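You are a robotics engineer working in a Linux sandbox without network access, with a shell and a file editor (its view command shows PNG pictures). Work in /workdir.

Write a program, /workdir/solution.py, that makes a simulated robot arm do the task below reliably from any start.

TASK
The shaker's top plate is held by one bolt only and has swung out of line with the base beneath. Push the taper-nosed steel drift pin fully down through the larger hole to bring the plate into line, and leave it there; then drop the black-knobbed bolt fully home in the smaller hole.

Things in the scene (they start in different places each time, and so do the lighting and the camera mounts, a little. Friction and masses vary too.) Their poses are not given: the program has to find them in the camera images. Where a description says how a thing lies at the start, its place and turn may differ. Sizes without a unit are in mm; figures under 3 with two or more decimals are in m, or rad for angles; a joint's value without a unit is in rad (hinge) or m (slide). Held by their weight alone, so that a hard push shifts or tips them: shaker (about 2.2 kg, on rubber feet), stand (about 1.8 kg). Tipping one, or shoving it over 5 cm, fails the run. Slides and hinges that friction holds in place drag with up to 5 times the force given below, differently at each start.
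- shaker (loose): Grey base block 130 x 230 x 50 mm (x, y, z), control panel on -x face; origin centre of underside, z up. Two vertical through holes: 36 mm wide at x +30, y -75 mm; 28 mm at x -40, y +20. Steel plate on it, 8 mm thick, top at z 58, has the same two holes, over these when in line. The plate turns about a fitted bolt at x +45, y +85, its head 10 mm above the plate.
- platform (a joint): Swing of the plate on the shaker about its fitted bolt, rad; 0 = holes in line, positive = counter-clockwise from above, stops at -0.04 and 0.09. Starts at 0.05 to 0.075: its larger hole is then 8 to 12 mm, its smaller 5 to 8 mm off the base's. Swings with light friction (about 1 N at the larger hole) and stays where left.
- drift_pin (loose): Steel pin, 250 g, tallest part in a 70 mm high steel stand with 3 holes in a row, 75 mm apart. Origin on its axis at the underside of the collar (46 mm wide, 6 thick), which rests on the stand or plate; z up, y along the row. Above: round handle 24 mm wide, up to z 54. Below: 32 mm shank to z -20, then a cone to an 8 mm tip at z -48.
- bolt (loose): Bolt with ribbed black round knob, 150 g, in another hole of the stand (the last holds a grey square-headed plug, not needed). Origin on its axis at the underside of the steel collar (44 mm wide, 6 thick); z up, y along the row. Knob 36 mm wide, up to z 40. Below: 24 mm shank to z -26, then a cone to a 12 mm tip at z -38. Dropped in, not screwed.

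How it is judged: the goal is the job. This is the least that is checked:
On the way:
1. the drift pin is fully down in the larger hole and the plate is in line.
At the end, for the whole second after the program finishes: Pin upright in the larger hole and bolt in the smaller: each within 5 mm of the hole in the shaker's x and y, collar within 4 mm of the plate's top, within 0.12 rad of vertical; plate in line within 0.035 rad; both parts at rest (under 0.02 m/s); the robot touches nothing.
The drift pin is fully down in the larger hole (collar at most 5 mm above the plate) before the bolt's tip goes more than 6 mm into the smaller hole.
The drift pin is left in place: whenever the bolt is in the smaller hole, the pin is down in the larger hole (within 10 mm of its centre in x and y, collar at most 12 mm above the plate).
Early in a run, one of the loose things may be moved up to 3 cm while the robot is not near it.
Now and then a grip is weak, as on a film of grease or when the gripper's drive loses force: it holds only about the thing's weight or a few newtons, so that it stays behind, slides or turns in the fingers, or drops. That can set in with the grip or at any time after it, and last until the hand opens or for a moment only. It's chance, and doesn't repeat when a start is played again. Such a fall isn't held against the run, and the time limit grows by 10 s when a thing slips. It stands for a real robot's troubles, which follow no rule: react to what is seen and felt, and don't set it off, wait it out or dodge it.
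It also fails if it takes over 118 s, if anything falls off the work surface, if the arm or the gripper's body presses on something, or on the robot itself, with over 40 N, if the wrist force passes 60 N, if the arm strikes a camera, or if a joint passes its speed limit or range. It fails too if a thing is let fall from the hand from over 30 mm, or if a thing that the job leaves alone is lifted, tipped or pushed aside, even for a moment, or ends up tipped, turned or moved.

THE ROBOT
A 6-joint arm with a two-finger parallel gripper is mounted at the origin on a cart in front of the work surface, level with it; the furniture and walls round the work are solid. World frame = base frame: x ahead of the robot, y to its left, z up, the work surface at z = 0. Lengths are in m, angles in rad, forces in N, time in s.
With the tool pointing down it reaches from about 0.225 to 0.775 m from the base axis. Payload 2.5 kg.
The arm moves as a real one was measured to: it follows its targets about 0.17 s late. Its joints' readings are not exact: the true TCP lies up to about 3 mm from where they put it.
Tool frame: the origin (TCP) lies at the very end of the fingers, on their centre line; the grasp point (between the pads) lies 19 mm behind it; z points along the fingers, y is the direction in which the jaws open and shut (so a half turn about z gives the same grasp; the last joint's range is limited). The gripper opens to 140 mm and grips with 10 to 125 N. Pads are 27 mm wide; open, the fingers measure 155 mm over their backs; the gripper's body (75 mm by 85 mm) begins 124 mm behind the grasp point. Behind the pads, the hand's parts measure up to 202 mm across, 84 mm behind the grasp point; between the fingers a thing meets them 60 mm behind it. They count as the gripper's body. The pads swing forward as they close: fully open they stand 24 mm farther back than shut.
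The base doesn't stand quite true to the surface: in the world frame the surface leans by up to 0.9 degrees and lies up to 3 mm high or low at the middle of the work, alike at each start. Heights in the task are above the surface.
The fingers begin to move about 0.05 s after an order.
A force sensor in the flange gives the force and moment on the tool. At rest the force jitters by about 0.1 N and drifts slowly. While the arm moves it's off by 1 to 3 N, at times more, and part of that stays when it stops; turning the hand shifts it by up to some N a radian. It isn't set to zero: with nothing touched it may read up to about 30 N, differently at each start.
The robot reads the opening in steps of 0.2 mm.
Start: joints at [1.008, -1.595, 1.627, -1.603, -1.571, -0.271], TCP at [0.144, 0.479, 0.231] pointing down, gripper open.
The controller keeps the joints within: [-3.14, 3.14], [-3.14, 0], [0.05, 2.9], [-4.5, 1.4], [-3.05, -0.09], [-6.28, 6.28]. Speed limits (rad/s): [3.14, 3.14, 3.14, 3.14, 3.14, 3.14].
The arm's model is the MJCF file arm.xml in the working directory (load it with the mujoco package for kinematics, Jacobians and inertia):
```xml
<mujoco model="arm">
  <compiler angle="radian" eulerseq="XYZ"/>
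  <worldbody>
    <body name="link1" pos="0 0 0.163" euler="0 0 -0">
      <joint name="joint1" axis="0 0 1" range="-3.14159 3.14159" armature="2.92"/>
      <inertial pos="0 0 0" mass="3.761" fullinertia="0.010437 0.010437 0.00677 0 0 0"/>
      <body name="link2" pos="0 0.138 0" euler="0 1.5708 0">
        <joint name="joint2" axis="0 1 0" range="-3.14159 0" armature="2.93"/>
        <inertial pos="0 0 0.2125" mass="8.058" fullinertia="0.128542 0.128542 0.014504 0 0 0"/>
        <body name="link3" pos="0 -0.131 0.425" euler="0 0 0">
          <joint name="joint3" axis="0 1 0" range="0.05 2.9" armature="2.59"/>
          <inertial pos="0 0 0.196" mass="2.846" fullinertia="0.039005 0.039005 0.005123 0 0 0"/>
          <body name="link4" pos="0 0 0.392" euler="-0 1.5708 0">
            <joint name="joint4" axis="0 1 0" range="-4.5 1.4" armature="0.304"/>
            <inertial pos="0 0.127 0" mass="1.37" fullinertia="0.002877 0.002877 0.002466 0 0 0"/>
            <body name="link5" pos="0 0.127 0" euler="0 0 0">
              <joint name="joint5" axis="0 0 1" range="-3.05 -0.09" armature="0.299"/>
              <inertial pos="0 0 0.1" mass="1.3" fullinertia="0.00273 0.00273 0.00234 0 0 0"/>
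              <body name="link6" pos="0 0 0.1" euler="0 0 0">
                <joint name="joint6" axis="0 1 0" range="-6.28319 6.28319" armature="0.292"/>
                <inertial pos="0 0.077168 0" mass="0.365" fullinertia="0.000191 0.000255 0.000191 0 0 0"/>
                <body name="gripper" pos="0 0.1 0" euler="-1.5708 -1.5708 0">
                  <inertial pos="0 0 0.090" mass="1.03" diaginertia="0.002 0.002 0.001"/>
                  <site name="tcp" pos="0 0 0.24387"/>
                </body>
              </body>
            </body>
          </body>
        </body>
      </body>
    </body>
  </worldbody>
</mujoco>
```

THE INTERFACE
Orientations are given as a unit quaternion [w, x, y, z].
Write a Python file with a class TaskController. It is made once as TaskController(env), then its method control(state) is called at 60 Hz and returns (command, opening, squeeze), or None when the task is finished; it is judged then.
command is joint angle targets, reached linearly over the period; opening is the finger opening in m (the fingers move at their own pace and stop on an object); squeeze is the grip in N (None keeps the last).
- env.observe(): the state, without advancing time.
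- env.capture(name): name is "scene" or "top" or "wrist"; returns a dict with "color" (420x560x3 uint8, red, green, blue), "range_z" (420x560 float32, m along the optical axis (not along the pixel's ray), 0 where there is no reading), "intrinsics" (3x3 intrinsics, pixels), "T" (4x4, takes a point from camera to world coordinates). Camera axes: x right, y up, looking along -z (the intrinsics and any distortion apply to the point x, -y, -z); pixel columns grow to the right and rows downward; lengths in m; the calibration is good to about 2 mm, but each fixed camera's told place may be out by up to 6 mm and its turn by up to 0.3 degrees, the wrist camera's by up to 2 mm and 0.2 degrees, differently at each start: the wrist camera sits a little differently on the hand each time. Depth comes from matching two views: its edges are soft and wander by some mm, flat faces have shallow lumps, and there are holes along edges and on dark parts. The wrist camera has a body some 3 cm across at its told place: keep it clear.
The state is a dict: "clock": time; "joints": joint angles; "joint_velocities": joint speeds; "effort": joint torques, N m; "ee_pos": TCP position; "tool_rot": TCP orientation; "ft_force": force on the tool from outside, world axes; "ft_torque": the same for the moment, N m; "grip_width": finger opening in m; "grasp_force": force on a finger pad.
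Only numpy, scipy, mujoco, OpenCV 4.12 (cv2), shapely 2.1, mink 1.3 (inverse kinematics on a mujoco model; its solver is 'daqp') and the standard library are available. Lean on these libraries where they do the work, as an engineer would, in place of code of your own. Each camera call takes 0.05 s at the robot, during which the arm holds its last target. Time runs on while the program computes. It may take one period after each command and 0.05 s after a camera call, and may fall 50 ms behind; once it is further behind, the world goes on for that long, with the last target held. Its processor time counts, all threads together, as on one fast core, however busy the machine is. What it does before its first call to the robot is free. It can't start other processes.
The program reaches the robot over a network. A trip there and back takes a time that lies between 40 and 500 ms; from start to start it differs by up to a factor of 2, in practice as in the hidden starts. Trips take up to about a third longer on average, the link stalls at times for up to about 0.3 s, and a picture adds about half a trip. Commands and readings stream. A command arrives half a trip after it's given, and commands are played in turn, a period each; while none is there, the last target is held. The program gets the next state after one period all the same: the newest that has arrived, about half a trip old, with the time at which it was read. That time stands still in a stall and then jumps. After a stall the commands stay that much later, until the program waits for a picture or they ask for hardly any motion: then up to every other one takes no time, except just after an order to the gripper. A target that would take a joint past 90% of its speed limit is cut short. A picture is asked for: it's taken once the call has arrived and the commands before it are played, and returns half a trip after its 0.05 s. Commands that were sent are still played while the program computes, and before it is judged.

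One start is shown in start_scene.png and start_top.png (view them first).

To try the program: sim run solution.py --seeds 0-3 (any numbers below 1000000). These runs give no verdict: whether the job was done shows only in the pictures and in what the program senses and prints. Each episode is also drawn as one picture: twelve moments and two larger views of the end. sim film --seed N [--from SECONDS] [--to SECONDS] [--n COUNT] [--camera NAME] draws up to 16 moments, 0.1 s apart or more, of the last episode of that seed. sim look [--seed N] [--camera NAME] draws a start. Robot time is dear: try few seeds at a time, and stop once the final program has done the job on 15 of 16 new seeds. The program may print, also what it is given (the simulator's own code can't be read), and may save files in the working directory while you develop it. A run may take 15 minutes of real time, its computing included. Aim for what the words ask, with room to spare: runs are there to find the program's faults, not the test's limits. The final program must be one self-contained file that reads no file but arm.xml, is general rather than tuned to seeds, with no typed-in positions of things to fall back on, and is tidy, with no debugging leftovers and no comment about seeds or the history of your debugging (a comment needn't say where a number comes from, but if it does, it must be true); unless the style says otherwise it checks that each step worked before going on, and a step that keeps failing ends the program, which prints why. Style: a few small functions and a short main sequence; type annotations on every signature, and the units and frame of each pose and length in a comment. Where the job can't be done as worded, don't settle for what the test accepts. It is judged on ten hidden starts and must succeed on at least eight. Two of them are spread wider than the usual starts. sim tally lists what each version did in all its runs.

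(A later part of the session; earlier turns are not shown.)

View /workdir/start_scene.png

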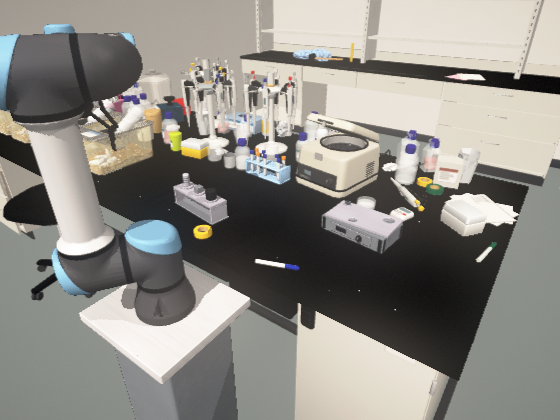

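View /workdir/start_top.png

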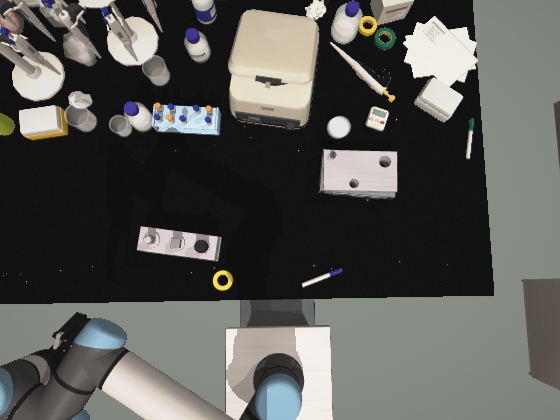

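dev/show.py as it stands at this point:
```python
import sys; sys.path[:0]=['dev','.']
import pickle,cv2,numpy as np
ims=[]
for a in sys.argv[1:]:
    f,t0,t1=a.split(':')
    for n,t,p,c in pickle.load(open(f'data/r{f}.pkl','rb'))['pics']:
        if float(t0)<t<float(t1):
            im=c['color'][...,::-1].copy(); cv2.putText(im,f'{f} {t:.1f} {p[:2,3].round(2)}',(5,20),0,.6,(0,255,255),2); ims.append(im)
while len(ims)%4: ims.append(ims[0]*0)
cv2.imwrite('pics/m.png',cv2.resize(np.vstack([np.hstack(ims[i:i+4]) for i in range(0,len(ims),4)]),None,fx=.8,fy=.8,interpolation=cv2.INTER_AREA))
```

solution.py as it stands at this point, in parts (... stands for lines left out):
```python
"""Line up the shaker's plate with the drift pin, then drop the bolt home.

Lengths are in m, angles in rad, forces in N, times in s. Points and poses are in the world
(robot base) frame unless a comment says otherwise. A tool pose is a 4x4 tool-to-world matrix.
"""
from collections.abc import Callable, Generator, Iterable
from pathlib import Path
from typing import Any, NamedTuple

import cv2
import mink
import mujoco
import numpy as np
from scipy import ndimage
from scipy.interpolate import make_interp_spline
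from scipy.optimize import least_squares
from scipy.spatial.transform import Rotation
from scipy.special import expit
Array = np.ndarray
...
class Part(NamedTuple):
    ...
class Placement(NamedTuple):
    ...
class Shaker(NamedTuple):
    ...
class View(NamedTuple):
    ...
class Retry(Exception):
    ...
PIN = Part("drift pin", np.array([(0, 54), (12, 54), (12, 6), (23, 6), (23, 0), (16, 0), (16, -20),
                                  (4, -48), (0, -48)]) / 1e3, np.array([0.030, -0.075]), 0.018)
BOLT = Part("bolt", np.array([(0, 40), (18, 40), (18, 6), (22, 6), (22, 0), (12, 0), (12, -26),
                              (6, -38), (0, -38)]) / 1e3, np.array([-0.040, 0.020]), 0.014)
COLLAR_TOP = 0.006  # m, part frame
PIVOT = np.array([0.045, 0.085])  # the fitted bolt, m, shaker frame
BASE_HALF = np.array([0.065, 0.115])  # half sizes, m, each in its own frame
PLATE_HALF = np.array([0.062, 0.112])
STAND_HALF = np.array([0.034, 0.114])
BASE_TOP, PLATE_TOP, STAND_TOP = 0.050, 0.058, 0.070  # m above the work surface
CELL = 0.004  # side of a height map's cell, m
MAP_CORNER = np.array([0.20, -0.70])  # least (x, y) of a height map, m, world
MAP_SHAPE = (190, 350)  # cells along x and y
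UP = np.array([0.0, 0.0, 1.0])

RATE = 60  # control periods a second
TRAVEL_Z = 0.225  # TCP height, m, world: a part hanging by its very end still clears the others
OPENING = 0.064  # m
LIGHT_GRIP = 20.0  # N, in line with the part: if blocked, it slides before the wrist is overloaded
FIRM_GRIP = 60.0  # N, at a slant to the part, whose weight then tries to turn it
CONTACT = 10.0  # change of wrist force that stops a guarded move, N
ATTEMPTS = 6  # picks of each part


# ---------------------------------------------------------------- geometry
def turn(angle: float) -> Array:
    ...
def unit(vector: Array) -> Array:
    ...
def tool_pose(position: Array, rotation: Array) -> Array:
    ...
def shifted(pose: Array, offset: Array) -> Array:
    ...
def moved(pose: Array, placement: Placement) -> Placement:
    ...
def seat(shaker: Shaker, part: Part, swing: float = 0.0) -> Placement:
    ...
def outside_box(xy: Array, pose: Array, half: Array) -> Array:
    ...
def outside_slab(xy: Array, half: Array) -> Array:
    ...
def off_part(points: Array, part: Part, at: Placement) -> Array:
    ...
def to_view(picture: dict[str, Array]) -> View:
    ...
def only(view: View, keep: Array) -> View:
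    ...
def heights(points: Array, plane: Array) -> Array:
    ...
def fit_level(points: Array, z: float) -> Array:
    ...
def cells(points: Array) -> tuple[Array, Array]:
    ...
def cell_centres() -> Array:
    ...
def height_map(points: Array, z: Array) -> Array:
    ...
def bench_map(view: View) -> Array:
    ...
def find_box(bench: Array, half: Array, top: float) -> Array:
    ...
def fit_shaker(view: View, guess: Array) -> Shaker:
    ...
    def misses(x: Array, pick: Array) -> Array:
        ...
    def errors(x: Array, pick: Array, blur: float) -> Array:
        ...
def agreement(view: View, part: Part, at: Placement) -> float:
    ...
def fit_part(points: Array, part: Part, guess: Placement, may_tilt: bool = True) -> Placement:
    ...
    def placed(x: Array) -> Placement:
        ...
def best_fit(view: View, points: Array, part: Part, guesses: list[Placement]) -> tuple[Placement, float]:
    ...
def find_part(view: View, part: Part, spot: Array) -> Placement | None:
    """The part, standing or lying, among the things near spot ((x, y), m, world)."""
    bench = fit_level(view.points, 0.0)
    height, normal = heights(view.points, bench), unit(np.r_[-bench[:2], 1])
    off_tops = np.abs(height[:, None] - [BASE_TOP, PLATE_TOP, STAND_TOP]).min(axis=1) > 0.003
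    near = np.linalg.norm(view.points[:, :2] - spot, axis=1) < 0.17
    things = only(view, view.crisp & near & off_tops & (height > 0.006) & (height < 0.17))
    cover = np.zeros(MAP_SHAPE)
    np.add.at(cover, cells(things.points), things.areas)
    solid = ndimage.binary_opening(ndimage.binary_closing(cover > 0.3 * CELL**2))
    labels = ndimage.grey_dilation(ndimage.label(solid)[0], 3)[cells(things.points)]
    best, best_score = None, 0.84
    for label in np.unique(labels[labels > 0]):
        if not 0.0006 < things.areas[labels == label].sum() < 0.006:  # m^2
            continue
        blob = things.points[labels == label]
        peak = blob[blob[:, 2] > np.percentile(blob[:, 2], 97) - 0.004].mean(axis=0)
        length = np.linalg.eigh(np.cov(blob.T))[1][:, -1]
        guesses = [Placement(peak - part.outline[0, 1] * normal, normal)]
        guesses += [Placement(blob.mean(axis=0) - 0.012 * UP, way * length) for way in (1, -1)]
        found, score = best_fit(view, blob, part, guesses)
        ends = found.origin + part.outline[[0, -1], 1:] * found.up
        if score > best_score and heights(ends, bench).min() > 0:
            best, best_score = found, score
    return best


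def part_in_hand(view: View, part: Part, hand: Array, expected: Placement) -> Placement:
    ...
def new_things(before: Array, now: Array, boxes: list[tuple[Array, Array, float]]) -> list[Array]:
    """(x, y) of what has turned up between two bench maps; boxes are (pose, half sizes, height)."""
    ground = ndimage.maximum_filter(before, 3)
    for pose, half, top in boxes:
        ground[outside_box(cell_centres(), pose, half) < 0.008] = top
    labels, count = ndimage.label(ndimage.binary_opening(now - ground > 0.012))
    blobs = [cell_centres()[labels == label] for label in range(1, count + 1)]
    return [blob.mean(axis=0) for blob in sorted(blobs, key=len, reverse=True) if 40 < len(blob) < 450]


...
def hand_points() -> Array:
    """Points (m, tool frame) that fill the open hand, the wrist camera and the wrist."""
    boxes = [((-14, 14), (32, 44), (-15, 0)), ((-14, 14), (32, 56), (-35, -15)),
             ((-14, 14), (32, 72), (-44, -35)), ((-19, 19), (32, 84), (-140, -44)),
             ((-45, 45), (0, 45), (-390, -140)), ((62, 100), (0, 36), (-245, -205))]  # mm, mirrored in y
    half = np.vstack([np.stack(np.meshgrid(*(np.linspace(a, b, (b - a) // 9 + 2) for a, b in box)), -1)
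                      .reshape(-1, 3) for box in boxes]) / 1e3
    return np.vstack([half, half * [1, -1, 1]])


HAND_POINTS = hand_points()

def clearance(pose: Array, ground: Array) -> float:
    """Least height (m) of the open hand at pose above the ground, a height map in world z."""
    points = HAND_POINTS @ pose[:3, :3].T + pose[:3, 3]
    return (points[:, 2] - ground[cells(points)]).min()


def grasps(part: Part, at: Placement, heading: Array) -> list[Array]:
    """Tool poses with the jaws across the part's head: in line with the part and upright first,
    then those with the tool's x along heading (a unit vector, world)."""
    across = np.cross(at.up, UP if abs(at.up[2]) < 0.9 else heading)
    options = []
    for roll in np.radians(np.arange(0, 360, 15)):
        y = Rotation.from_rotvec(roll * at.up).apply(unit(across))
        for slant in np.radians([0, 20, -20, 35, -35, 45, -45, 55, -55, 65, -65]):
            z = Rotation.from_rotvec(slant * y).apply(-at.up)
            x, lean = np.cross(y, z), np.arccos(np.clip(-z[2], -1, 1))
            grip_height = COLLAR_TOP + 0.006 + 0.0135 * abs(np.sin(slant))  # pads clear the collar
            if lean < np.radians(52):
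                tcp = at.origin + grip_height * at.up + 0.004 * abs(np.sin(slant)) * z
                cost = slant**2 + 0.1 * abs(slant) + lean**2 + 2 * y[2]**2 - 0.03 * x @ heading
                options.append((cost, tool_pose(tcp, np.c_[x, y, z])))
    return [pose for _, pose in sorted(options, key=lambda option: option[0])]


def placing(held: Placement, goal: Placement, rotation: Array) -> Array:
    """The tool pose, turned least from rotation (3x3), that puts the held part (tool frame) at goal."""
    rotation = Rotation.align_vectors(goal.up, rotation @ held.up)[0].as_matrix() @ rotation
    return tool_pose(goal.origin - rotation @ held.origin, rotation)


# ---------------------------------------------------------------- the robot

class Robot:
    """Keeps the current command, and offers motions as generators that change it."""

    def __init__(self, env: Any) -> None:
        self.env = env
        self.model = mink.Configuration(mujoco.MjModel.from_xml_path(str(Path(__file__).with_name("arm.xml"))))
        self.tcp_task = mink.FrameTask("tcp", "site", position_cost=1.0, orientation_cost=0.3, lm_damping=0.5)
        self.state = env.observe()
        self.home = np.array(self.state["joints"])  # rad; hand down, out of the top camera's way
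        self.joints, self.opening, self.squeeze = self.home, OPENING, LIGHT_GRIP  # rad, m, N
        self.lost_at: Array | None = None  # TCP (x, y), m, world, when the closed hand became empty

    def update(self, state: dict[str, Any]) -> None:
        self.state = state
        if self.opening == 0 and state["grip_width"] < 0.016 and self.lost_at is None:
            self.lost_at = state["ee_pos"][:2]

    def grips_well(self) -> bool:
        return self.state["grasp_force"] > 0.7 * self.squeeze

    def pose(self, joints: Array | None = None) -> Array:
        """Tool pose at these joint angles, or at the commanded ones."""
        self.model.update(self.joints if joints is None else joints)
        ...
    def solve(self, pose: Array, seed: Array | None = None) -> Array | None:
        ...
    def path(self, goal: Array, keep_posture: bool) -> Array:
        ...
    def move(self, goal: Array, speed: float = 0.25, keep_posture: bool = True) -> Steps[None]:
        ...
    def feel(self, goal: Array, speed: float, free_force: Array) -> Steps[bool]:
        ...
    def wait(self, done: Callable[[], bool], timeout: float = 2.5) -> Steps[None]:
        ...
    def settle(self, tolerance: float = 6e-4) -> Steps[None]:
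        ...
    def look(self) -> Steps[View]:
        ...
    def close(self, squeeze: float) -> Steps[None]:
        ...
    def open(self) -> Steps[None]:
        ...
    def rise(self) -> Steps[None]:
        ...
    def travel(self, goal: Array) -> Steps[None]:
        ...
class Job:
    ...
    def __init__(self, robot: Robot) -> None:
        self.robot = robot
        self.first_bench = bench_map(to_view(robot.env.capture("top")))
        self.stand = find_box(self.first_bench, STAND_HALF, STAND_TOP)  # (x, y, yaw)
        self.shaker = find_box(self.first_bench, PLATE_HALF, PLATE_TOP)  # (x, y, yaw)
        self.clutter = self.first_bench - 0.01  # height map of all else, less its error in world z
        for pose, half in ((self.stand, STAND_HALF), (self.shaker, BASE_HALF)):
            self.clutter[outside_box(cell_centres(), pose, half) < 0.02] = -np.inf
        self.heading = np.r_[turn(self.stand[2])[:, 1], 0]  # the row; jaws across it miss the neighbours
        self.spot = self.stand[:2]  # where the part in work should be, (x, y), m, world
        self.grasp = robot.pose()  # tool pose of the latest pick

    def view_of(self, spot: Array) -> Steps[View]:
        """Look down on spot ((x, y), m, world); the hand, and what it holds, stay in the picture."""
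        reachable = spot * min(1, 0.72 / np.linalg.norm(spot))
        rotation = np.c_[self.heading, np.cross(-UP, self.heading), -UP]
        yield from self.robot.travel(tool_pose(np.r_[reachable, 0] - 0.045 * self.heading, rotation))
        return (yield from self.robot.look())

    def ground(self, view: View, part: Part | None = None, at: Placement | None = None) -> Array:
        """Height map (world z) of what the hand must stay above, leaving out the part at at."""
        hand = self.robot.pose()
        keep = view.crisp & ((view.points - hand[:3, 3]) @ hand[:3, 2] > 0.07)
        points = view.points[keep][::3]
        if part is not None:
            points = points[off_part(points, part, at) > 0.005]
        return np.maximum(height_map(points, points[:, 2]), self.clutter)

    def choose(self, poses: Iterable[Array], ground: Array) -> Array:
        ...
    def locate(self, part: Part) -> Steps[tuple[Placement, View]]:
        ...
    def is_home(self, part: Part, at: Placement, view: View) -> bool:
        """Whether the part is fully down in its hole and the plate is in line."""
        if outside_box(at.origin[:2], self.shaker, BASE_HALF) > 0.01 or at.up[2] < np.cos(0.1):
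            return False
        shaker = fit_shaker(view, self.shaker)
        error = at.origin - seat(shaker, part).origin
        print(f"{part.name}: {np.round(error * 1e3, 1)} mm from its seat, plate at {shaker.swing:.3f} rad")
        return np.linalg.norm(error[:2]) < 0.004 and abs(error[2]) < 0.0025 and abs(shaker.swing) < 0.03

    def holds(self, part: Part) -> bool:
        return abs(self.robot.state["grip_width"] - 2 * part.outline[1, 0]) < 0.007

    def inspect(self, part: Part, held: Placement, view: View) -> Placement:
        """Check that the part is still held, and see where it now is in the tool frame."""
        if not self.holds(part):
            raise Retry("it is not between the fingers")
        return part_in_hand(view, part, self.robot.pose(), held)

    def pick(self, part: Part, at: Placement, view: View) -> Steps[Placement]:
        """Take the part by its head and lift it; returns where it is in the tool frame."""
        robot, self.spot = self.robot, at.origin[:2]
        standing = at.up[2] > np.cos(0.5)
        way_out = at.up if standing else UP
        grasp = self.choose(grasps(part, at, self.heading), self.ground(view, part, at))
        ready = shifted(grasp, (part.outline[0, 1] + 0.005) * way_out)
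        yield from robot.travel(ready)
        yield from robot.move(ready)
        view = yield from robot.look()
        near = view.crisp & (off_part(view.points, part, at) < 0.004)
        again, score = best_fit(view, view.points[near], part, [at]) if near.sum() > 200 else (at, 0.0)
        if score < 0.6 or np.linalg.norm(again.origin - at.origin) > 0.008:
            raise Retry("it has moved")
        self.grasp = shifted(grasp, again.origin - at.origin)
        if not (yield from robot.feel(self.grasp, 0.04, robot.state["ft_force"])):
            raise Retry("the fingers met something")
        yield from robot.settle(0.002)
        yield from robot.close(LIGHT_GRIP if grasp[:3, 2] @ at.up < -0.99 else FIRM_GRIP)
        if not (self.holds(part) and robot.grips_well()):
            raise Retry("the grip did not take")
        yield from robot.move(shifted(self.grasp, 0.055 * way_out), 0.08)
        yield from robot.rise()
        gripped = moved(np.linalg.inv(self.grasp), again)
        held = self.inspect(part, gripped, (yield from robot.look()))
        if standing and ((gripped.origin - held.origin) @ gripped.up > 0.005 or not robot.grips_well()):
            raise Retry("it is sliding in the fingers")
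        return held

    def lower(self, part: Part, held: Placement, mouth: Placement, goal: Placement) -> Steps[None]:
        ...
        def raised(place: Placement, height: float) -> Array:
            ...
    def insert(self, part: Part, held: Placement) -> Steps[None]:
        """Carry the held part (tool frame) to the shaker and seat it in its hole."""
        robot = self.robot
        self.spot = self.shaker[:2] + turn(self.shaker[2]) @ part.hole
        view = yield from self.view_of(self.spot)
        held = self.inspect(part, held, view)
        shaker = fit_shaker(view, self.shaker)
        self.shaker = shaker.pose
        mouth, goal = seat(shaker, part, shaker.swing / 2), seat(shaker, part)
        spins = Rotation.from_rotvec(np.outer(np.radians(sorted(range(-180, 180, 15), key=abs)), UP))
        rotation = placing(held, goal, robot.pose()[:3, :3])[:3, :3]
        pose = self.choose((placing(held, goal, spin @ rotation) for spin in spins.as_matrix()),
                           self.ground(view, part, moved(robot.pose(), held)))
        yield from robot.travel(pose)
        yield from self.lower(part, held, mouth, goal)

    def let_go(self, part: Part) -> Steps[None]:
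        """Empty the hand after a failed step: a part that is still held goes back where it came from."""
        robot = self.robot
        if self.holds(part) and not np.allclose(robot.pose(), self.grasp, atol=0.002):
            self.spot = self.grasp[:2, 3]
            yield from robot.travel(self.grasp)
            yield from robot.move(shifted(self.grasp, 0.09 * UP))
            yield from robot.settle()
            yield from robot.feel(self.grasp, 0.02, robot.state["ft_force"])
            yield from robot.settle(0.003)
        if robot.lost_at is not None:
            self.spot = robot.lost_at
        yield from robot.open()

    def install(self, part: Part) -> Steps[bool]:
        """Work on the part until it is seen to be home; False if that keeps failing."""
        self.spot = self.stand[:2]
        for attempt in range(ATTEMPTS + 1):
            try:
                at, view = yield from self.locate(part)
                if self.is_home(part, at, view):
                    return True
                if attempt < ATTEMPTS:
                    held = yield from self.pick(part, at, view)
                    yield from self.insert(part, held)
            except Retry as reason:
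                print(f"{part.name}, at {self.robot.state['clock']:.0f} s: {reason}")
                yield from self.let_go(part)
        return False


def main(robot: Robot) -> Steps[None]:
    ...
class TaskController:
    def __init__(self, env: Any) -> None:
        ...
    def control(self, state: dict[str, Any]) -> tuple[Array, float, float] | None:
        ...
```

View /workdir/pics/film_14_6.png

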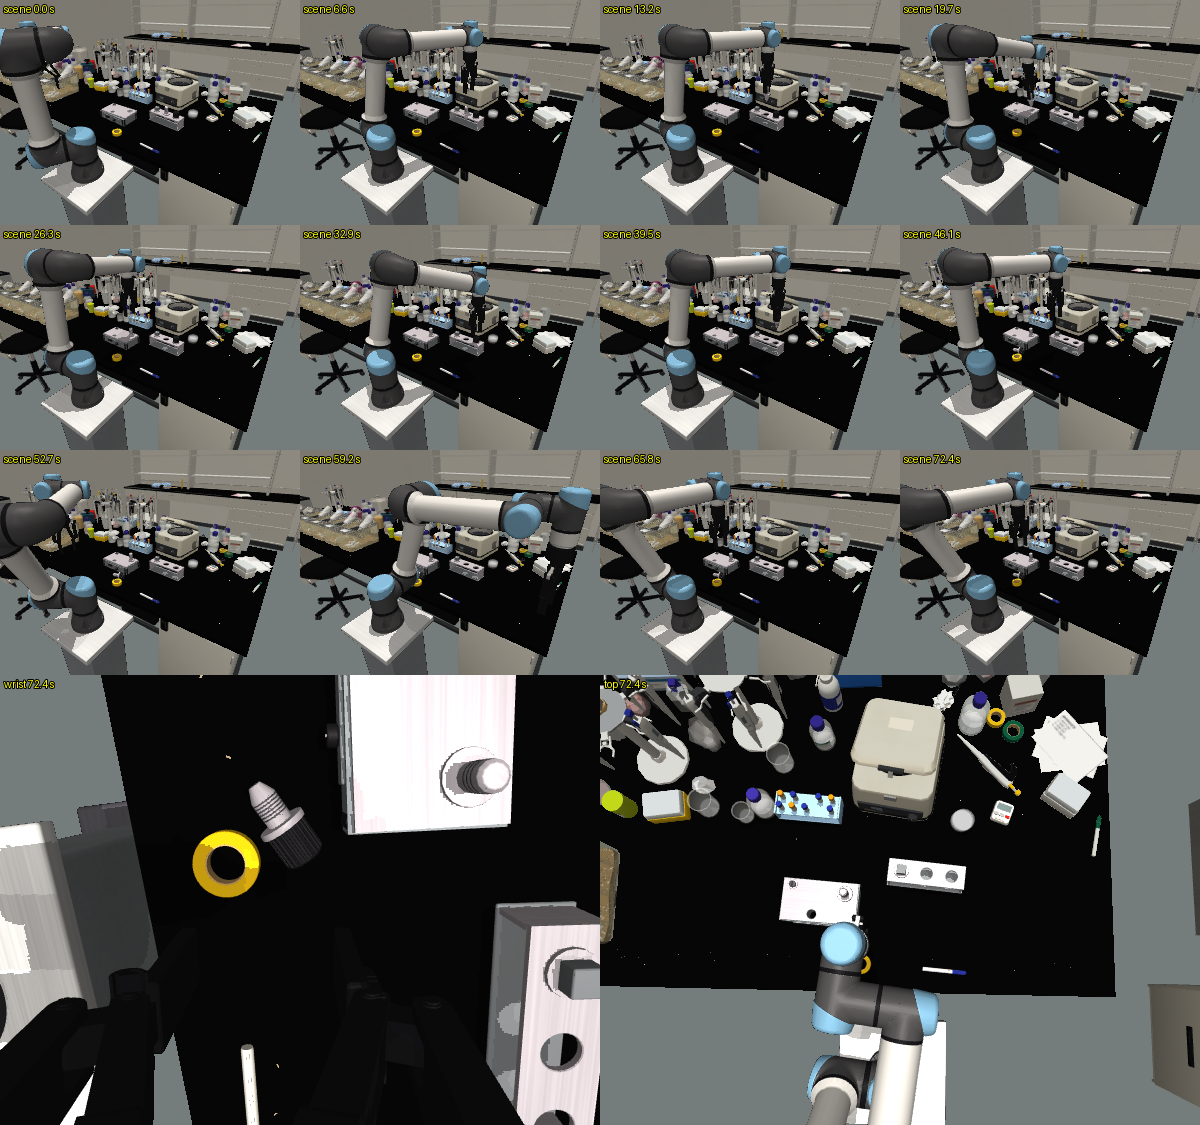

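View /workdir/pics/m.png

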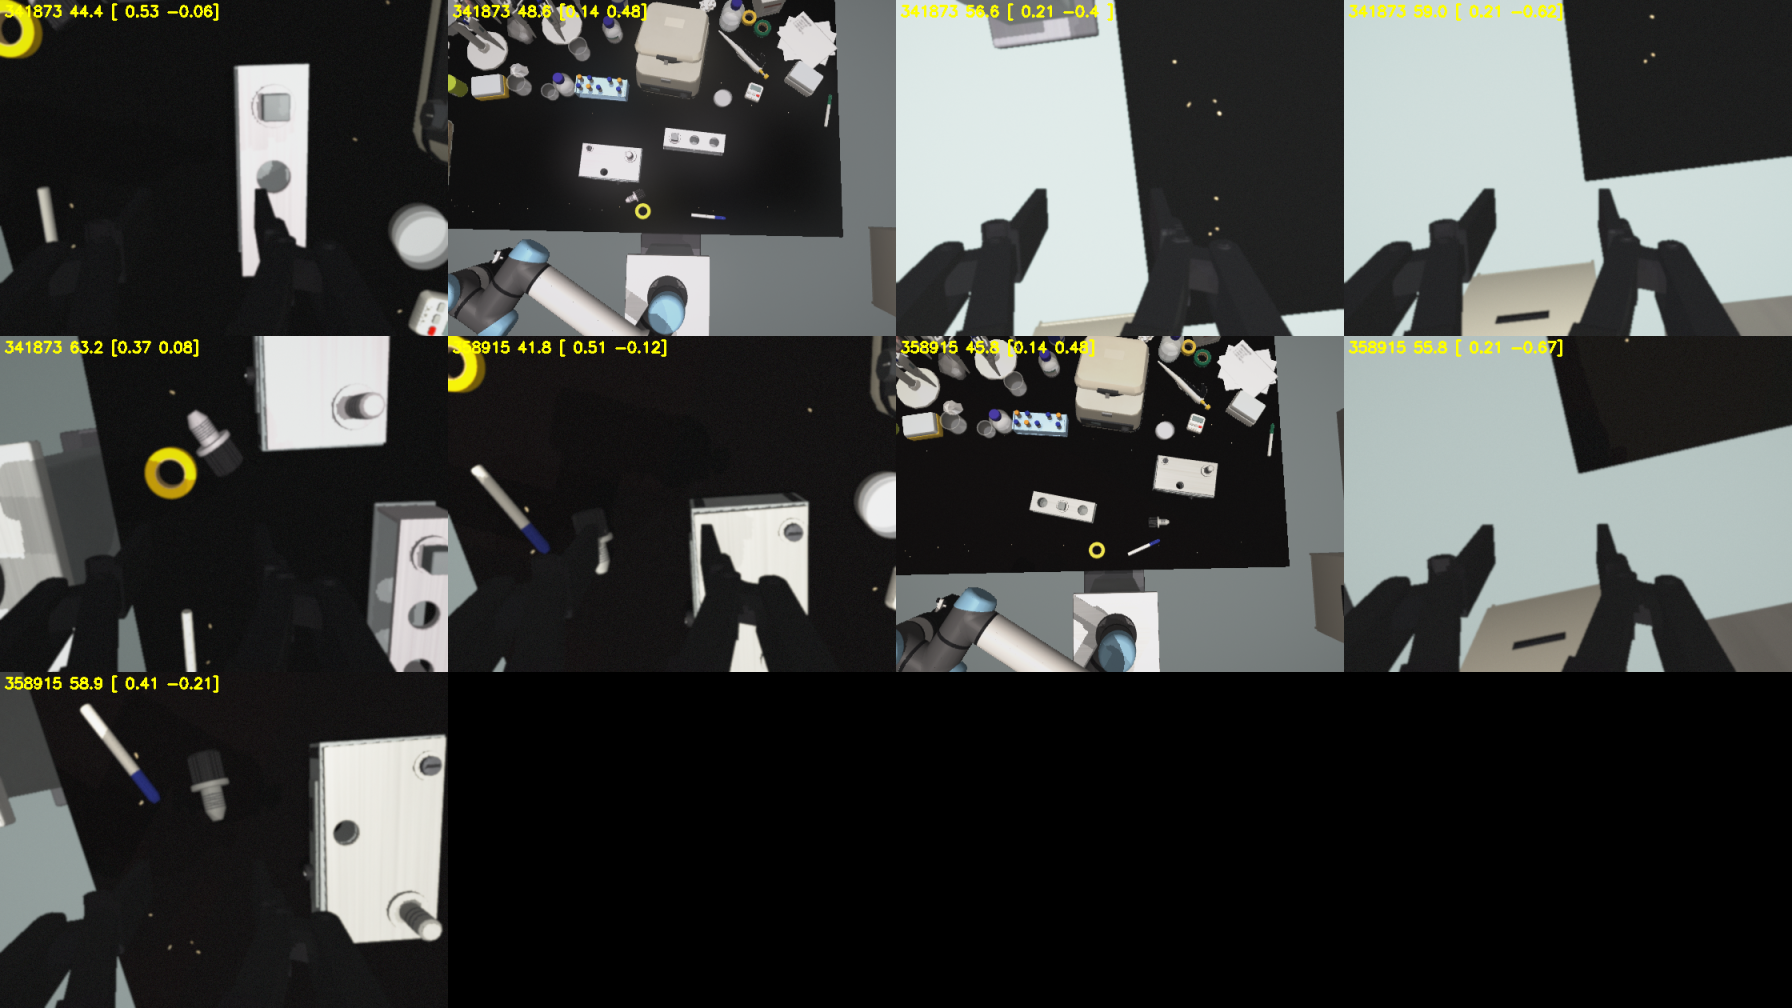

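```bash
cd /workdir; python - <<'E'
s=open('solution.py').read()
def rep(a,b):
    global s
    assert s.count(a)==1,a
    s=s.replace(a,b)
def between(a,b,t):
    global s
    i=s.index(a);j=s.index(b,i); s=s[:i]+t+s[j:]
rep("OPENING = 0.064  # m\n","OPENING = 0.056  # m\nMAX_LEAN = 0.91  # of the hand from straight down when it is near the bench, rad\nMAX_SLANT = 1.1  # between hand and part, rad, for the part to be stood upright in that grip\n")
rep("ground = ndimage.maximum_filter(before, 3)","ground = ndimage.maximum_filter(before, 3).clip(min=0)")
rep("heights(ends, bench).min() > 0:","heights(ends, bench).min() > -0.004:")
rep('''    bench = fit_level(view.points, 0.0)
    height, normal''','''    bench = fit_level(view.points, 0.0)
    view = only(view, view.points[:, 2] < TRAVEL_Z - 0.02)  # not the fingers
    height, normal''')
rep("axis=1) < 0.17\n","axis=1) < 0.19\n")
between("    boxes = [((-14, 14)","    half = np","""    jaw = round(OPENING * 500)
    boxes = [((-14, 14), (jaw, jaw + 12), (-15, 0)), ((-14, 14), (jaw, jaw + 24), (-35, -15)),
             ((-14, 14), (jaw, jaw + 40), (-44, -35)), ((-19, 19), (jaw, jaw + 52), (-140, -44)),
             ((-45, 45), (0, 45), (-390, -140)), ((62, 100), (0, 36), (-245, -205))]  # mm, mirrored in y
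""")
between("def grasps(","def placing(",'''def grasps(part: Part, at: Placement, heading: Array) -> list[Array]:
    """Tool poses with the jaws across the part's head or shank. Best first: the hand in line with
    the part, upright, and with its x along heading (a unit vector, world)."""
    across = unit(np.cross(at.up, UP if abs(at.up[2]) < 0.9 else heading))
    holds = [(slant, COLLAR_TOP + 0.006, 1) for slant in np.radians([0, 20, 35, 45, 55, 60, 85, 100])]
    holds += [(slant, -0.004, -1) for slant in np.radians([90, 110, 135])]  # slant, z (m), side of the collar
    options = []
    for y in Rotation.from_rotvec(np.outer(np.radians(np.arange(0, 360, 10)), at.up)).apply(across):
        for (slant, height, side), way in product(holds, (1, -1)):
            z = way * np.sin(slant) * np.cross(at.up, y) - np.cos(slant) * at.up
            lean = np.arccos(np.clip(-z[2], -1, 1))
            if lean < MAX_LEAN:  # at a slant the pad's corner, 13.5 mm out, has to clear the collar
                tcp = at.origin + height * at.up + np.sin(slant) * (0.0135 * side * at.up + 0.004 * z)
                x = np.cross(y, z)
                cost = slant**2 + 0.1 * slant + lean**2 + 2 * y[2]**2 - 0.03 * x @ heading
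                options.append((cost + 9 * (slant > MAX_SLANT), tool_pose(tcp, np.c_[x, y, z])))
    return [pose for _, pose in sorted(options, key=lambda option: option[0])]


''')
rep('''    return tool_pose(goal.origin - rotation @ held.origin, rotation)
''','''    return tool_pose(goal.origin - rotation @ held.origin, rotation)


def spun(pose: Array, centre: Array) -> list[Array]:
    """The pose turned all the way round the vertical through centre (m, world), least turned first."""
    spins = Rotation.from_rotvec(np.outer(np.radians(sorted(range(-180, 180, 15), key=abs)), UP))
    return [tool_pose(centre + spin @ (pose[:3, 3] - centre), spin @ pose[:3, :3]) for spin in spins.as_matrix()]


def free_spot(bench: Array, near: Array) -> Array:
    """(x, y) of an open patch of the bench, in easy reach and close to near ((x, y), m, world)."""
    room = ndimage.distance_transform_edt(ndimage.median_filter(np.abs(bench), 3) < 0.008) * CELL
    centres = cell_centres()
    merit = room.clip(max=0.15) - 0.05 * np.linalg.norm(centres - near, axis=-1)
    merit[np.abs(np.linalg.norm(centres, axis=-1) - 0.52) > 0.1] = -np.inf
    return centres.reshape(-1, 2)[merit.argmax()]
''')
rep("from pathlib","from itertools import product\nfrom pathlib")
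rep('''    def grips_well(self)''','''    def holds_something(self) -> bool:
        return self.opening == 0 and self.lost_at is None

    def grips_well(self)''')
between("    def holds(self","    def inspect(","")
rep('''        if not self.holds(part):
            raise Retry("it is not between the fingers")''','''        if not self.robot.holds_something():
            raise Retry("it fell from the fingers")''')
rep("if not (self.holds(part) and robot.grips_well()):","if not robot.grips_well():")
rep("if self.holds(part) and not np","if robot.holds_something() and not np")
rep("def let_go(self, part: Part)","def let_go(self)")
rep("self.let_go(part)","self.let_go()")
rep('''        held = self.inspect(part, gripped, (yield''','''        if gripped.up[2] > -np.cos(MAX_SLANT):
            return gripped
        held = self.inspect(part, gripped, (yield''')
between("        self.clutter = self.first_bench","        self.heading =",'''        spread = ndimage.maximum_filter(self.first_bench, 7)  # tall things get a wider berth
        self.clutter = np.where(spread > 0.14, spread, self.first_bench - 0.01)  # height map, m, world z
        for pose, half, top in ((self.stand, STAND_HALF, STAND_TOP), (self.shaker, BASE_HALF, PLATE_TOP)):
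            outside = outside_box(cell_centres(), pose, half)  # their edges are left to the wrist camera
            self.clutter[outside < 0.02] = -np.inf
            self.clutter[outside < -0.01] = top - 0.01
''')
between("        reachable = spot","        return (yield from self.robot.look())",'''        rotation = np.c_[self.heading, np.cross(-UP, self.heading), -UP]
        poses = (tool_pose(np.r_[share * spot, TRAVEL_Z] - 0.04 * self.heading, rotation)
                 for share in np.linspace(1, 0.7, 11))  # nearer the base if need be
        yield from self.robot.travel(self.choose(poses, self.clutter))
''')
between("        spins = Rotation.from_rotvec(np.outer(np.radians(sorted(range(-180, 180, 15), key=abs)), UP))\n        rotation","        yield from robot.travel(pose)",'''        ground = self.ground(view, part, moved(robot.pose(), held))
        pose = self.choose(spun(placing(held, goal, robot.pose()[:3, :3]), goal.origin), ground)
''')
rep('''    def let_go(''','''    def lay_down(self, part: Part, held: Placement, view: View) -> Steps[None]:
        """Lay the held part (tool frame) on its side in the open, where it can be gripped afresh."""
        robot, rotation = self.robot, self.robot.pose()[:3, :3]
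        spot = free_spot(self.first_bench, self.spot)
        origin = np.r_[spot, fit_level(view.points, 0.0) @ np.r_[spot, 1] + part.outline[:, 0].max() + 0.003]
        sides = [np.cross(way * rotation[:, 1], UP) for way in (1, -1)]
        poses = [placing(held, Placement(origin, unit(unit(side) - 0.15 * UP)), rotation) for side in sides]
        pose = self.choose(spun(min(poses, key=lambda pose: pose[2, 2]), origin), self.ground(view))
        yield from robot.travel(pose)
        yield from robot.move(shifted(pose, 0.025 * UP))
        yield from robot.settle()
        yield from robot.feel(pose, 0.015, robot.state["ft_force"])
        yield from robot.settle(0.003)
        self.spot = spot
        yield from robot.open()

    def let_go(''')
rep('''                    yield from self.insert(part, held)
''','''                    upright_possible = held.up[2] < -np.cos(MAX_SLANT)
                    yield from self.insert(part, held) if upright_possible else self.lay_down(part, held, view)
''')
rep('''                if self.is_home(part, at, view):
''','''                if self.is_home(part, at, view):
                    self.clutter = self.ground(view)
''')
rep("< 0.004 and abs(error[2])","< 0.0045 and abs(error[2])")
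# ground(): drop the hand by height, which holds for any view taken from the travelling height
between("        hand = self.robot.pose()\n        keep","        if part is not None","        points = view.points[view.crisp & (view.points[:, 2] < 0.155)][::3]  # not the hand or its load\n")
open('solution.py','w').write(s)
E
cat > dev/off2.py <<'E'
import sys; sys.path[:0]=['dev','.']
import pickle,time,numpy as np
import solution as S
from solution import *
np.set_printoptions(linewidth=250,suppress=True,precision=2)
class Env:
    def __init__(s,p): s.p=p
    def observe(s): return dict(joints=np.array([1.0077,-1.5945,1.6272,-1.6035,-1.5708,-0.2713]))
    def capture(s,n): return s.p[0][3]
for f,t0 in (('341873',63),('358915',58),('332998',44)):
    pics=pickle.load(open(f'data/r{f}.pkl','rb'))['pics']
    job=Job(Robot(Env(pics)))
    for n,t,p,c in pics[1:]:
        if n=='top':
            b=bench_map(to_view(c));print(new_things(job.first_bench,b,[(find_box(b,h,z),h,z) for h,z in ((STAND_HALF, STAND_TOP), (BASE_HALF, PLATE_TOP))]))
    n,t,p,c=[x for x in pics if x[1]>t0][0];v=to_view(c);at=find_part(v,BOLT,p[:2,3]+.045*p[:2,0]);print(at)
    t=time.time();G=grasps(BOLT,at,job.heading);gr=job.ground(v,BOLT,at)
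    for g in G:
        cl=clearance(g,gr)
        if cl>.001: print('slant %.0f lean %.0f y %.2f cl %.1f'%(np.degrees(np.arccos(-g[:3,2]@at.up)),np.degrees(np.arccos(-g[2,2])),g[2,1],cl*1e3),job.robot.solve(g))
    print(time.time()-t,free_spot(job.first_bench,at.origin[:2]))
E
python dev/off2.py
```

```text
[array([0.37, 0.13]), array([0.52, 0.15]), array([ 0.6 , -0.02])]
Placement(origin=array([0.37, 0.13, 0.02]), up=array([ 0.48, -0.87, -0.11]))
0.06845879554748535 [ 0.42 -0.03]
[array([ 0.42, -0.16]), array([ 0.61, -0.35]), array([0.22, 0.4 ]), array([0.48, 0.19])]
Placement(origin=array([ 0.41, -0.17,  0.02]), up=array([-0.  ,  0.99, -0.13]))
slant 55 lean 42 y 0.00 cl 6.2 [-0.12 -1.4   2.36 -2.65 -2.3  -1.74]
slant 55 lean 42 y -0.00 cl 6.2 [-0.12 -1.4   2.36 -2.65 -2.3   1.4 ]
slant 60 lean 37 y 0.00 cl 6.5 [-0.18 -1.45  2.35 -2.61 -2.21 -1.8 ]
slant 60 lean 37 y -0.00 cl 6.5 [-0.18 -1.45  2.35 -2.61 -2.21  1.35]
slant 85 lean 12 y 0.00 cl 10.9 [-0.49 -1.59  2.28 -2.36 -1.76 -2.08]
slant 85 lean 12 y -0.00 cl 10.9 [-0.49 -1.59  2.28 -2.36 -1.76  1.06]
slant 85 lean 16 y 0.17 cl 3.1 [-0.58 -1.7   2.44 -2.58 -1.65 -2.17]
slant 85 lean 16 y -0.17 cl 4.7 [-0.43 -1.48  2.11 -2.14 -1.84 -1.99]
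slant 85 lean 16 y 0.17 cl 4.7 [-0.43 -1.48  2.11 -2.14 -1.84  1.15]
slant 85 lean 16 y -0.17 cl 3.1 [-0.58 -1.7   2.44 -2.58 -1.65  0.97]
slant 90 lean 7 y 0.00 cl 17.1 [-0.64 -1.57  2.21 -2.29 -1.67 -2.22]
slant 90 lean 7 y -0.00 cl 17.1 [-0.64 -1.57  2.21 -2.29 -1.67  0.92]
slant 90 lean 12 y -0.17 cl 11.4 [-0.57 -1.46  2.06 -2.09 -1.77 -2.12]
slant 90 lean 12 y 0.17 cl 10.7 [-0.74 -1.68  2.37 -2.48 -1.55 -2.33]
slant 90 lean 12 y -0.17 cl 10.7 [-0.74 -1.68  2.37 -2.48 -1.55  0.81]
slant 90 lean 12 y 0.17 cl 11.4 [-0.57 -1.46  2.06 -2.09 -1.77  1.02]
slant 90 lean 21 y -0.34 cl 3.4 [-0.51 -1.33  1.89 -1.89 -1.85 -2.03]
slant 90 lean 21 y 0.34 cl 4.1 [-0.88 -1.76  2.52 -2.66 -1.38 -2.44]
slant 90 lean 21 y 0.34 cl 3.4 [-0.51 -1.33  1.89 -1.89 -1.85  1.11]
slant 90 lean 21 y -0.34 cl 4.1 [-0.88 -1.76  2.52 -2.66 -1.38  0.7 ]
slant 100 lean 3 y 0.00 cl 11.9 [-0.68 -1.57  2.19 -2.16 -1.54 -2.25]
slant 100 lean 3 y -0.00 cl 11.9 [-0.68 -1.57  2.19 -2.16 -1.54  0.89]
slant 100 lean 10 y -0.17 cl 6.2 [-0.6  -1.45  2.03 -1.98 -1.63 -2.14]
slant 100 lean 10 y 0.17 cl 5.9 [-0.78 -1.68  2.34 -2.32 -1.42 -2.37]
slant 100 lean 10 y -0.17 cl 5.9 [-0.78 -1.68  2.34 -2.32 -1.42  0.77]
slant 100 lean 10 y 0.17 cl 6.2 [-0.6  -1.45  2.03 -1.98 -1.63  1.  ]
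slant 110 lean 13 y 0.00 cl 16.0 [-0.84 -1.48  2.05 -1.98 -1.43 -2.43]
slant 110 lean 13 y -0.00 cl 16.0 [-0.84 -1.48  2.05 -1.98 -1.43  0.72]
slant 110 lean 16 y -0.17 cl 9.4 [-0.76 -1.37  1.91 -1.84 -1.52 -2.3 ]
slant 110 lean 16 y 0.17 cl 10.0 [-0.94 -1.57  2.19 -2.11 -1.31 -2.57]
slant 110 lean 16 y -0.17 cl 10.0 [-0.94 -1.57  2.19 -2.11 -1.31  0.58]
slant 110 lean 16 y 0.17 cl 9.4 [-0.76 -1.37  1.91 -1.84 -1.52  0.84]
slant 110 lean 23 y -0.34 cl 4.2 [-0.7  -1.26  1.76 -1.68 -1.61 -2.18]
slant 110 lean 23 y 0.34 cl 4.3 [-1.06 -1.64  2.32 -2.21 -1.17 -2.72]
slant 110 lean 23 y -0.34 cl 4.3 [-1.06 -1.64  2.32 -2.21 -1.17  0.42]
slant 110 lean 23 y 0.34 cl 4.2 [-0.7  -1.26  1.76 -1.68 -1.61  0.96]
slant 135 lean 38 y 0.00 cl 11.4 [-1.   -1.24  1.82 -1.58 -1.23 -2.67]
slant 135 lean 38 y -0.00 cl 11.4 [-1.   -1.24  1.82 -1.58 -1.23  0.47]
slant 135 lean 39 y -0.17 cl 4.7 [-0.94 -1.17  1.72 -1.49 -1.31 -2.51]
slant 135 lean 39 y 0.17 cl 5.2 [-1.06 -1.29  1.92 -1.65 -1.16 -2.84]
slant 135 lean 39 y -0.17 cl 5.2 [-1.06 -1.29  1.92 -1.65 -1.16  0.3 ]
slant 135 lean 39 y 0.17 cl 4.7 [-0.94 -1.17  1.72 -1.49 -1.31  0.63]
0.10565900802612305 [ 0.62 -0.  ]
Placement(origin=array([0.48, 0.04, 0.02]), up=array([-0.37,  0.92, -0.12]))
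slant 55 lean 42 y 0.00 cl 6.1 [ 0.32 -1.31  2.22 -2.53 -2.3  -1.65]
slant 55 lean 42 y -0.00 cl 6.1 [ 0.32 -1.31  2.22 -2.53 -2.3   1.49]
slant 60 lean 37 y 0.00 cl 7.4 [ 0.27 -1.36  2.22 -2.51 -2.21 -1.71]
slant 60 lean 37 y -0.00 cl 7.4 [ 0.27 -1.36  2.22 -2.51 -2.21  1.43]
slant 85 lean 12 y 0.00 cl 11.0 [-0.02 -1.49  2.16 -2.33 -1.77 -1.98]
slant 85 lean 12 y -0.00 cl 11.0 [-0.02 -1.49  2.16 -2.33 -1.77  1.16]
slant 85 lean 16 y 0.17 cl 5.7 [-0.08 -1.58  2.33 -2.57 -1.68 -2.05]
slant 85 lean 16 y -0.17 cl 5.2 [ 0.03 -1.38  1.99 -2.09 -1.83 -1.91]
slant 85 lean 16 y 0.17 cl 5.2 [ 0.03 -1.38  1.99 -2.09 -1.83  1.23]
slant 85 lean 16 y -0.17 cl 5.7 [-0.08 -1.58  2.33 -2.57 -1.68  1.09]
slant 90 lean 7 y 0.00 cl 17.1 [-0.16 -1.48  2.11 -2.27 -1.68 -2.12]
slant 90 lean 7 y -0.00 cl 17.1 [-0.16 -1.48  2.11 -2.27 -1.68  1.02]
slant 90 lean 12 y -0.17 cl 10.9 [-0.1  -1.37  1.94 -2.05 -1.76 -2.04]
slant 90 lean 12 y 0.17 cl 10.2 [-0.24 -1.57  2.28 -2.49 -1.57 -2.2 ]
slant 90 lean 12 y -0.17 cl 10.2 [-0.24 -1.57  2.28 -2.49 -1.57  0.94]
slant 90 lean 12 y 0.17 cl 10.9 [-0.1  -1.37  1.94 -2.05 -1.76  1.11]
slant 90 lean 21 y 0.34 cl 3.7 [-0.34 -1.64  2.44 -2.71 -1.43 -2.29]
slant 90 lean 21 y -0.34 cl 3.8 [-0.06 -1.24  1.77 -1.83 -1.83 -1.95]
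slant 90 lean 21 y -0.34 cl 3.7 [-0.34 -1.64  2.44 -2.71 -1.43  0.85]
slant 90 lean 21 y 0.34 cl 3.8 [-0.06 -1.24  1.77 -1.83 -1.83  1.19]
slant 100 lean 3 y 0.00 cl 12.4 [-0.19 -1.48  2.09 -2.16 -1.53 -2.15]
slant 100 lean 3 y -0.00 cl 12.4 [-0.19 -1.48  2.09 -2.16 -1.53  1.  ]
slant 100 lean 10 y -0.17 cl 6.7 [-0.13 -1.36  1.93 -1.96 -1.61 -2.06]
slant 100 lean 10 y 0.17 cl 6.7 [-0.27 -1.58  2.26 -2.35 -1.43 -2.24]
slant 100 lean 10 y -0.17 cl 6.7 [-0.27 -1.58  2.26 -2.35 -1.43  0.9 ]
slant 100 lean 10 y 0.17 cl 6.7 [-0.13 -1.36  1.93 -1.96 -1.61  1.09]
slant 110 lean 13 y 0.00 cl 15.1 [-0.36 -1.41  1.98 -1.99 -1.41 -2.32]
slant 110 lean 13 y -0.00 cl 15.1 [-0.36 -1.41  1.98 -1.99 -1.41  0.82]
slant 110 lean 16 y -0.17 cl 9.3 [-0.29 -1.3   1.82 -1.82 -1.5  -2.21]
slant 110 lean 16 y 0.17 cl 10.0 [-0.44 -1.5   2.13 -2.15 -1.3  -2.44]
slant 110 lean 16 y -0.17 cl 10.0 [-0.44 -1.5   2.13 -2.15 -1.3   0.7 ]
slant 110 lean 16 y 0.17 cl 9.3 [-0.29 -1.3   1.82 -1.82 -1.5   0.93]
slant 110 lean 23 y -0.34 cl 4.3 [-0.24 -1.18  1.66 -1.64 -1.57 -2.11]
slant 110 lean 23 y 0.34 cl 4.9 [-0.54 -1.57  2.27 -2.28 -1.16 -2.58]
slant 110 lean 23 y -0.34 cl 4.9 [-0.54 -1.57  2.27 -2.28 -1.16  0.57]
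slant 110 lean 23 y 0.34 cl 4.3 [-0.24 -1.18  1.66 -1.64 -1.57  1.03]
slant 135 lean 38 y 0.00 cl 4.1 [-0.52 -1.19  1.77 -1.6  -1.18 -2.59]
slant 135 lean 38 y -0.00 cl 4.1 [-0.52 -1.19  1.77 -1.6  -1.18  0.55]
slant 135 lean 39 y -0.17 cl 5.4 [-0.47 -1.12  1.65 -1.49 -1.25 -2.44]
slant 135 lean 39 y 0.17 cl 4.9 [-0.59 -1.25  1.87 -1.68 -1.1  -2.74]
slant 135 lean 39 y -0.17 cl 4.9 [-0.59 -1.25  1.87 -1.68 -1.1   0.4 ]
slant 135 lean 39 y 0.17 cl 5.4 [-0.47 -1.12  1.65 -1.49 -1.25  0.7 ]
0.1087501049041748 [0.56 0.1 ]
```

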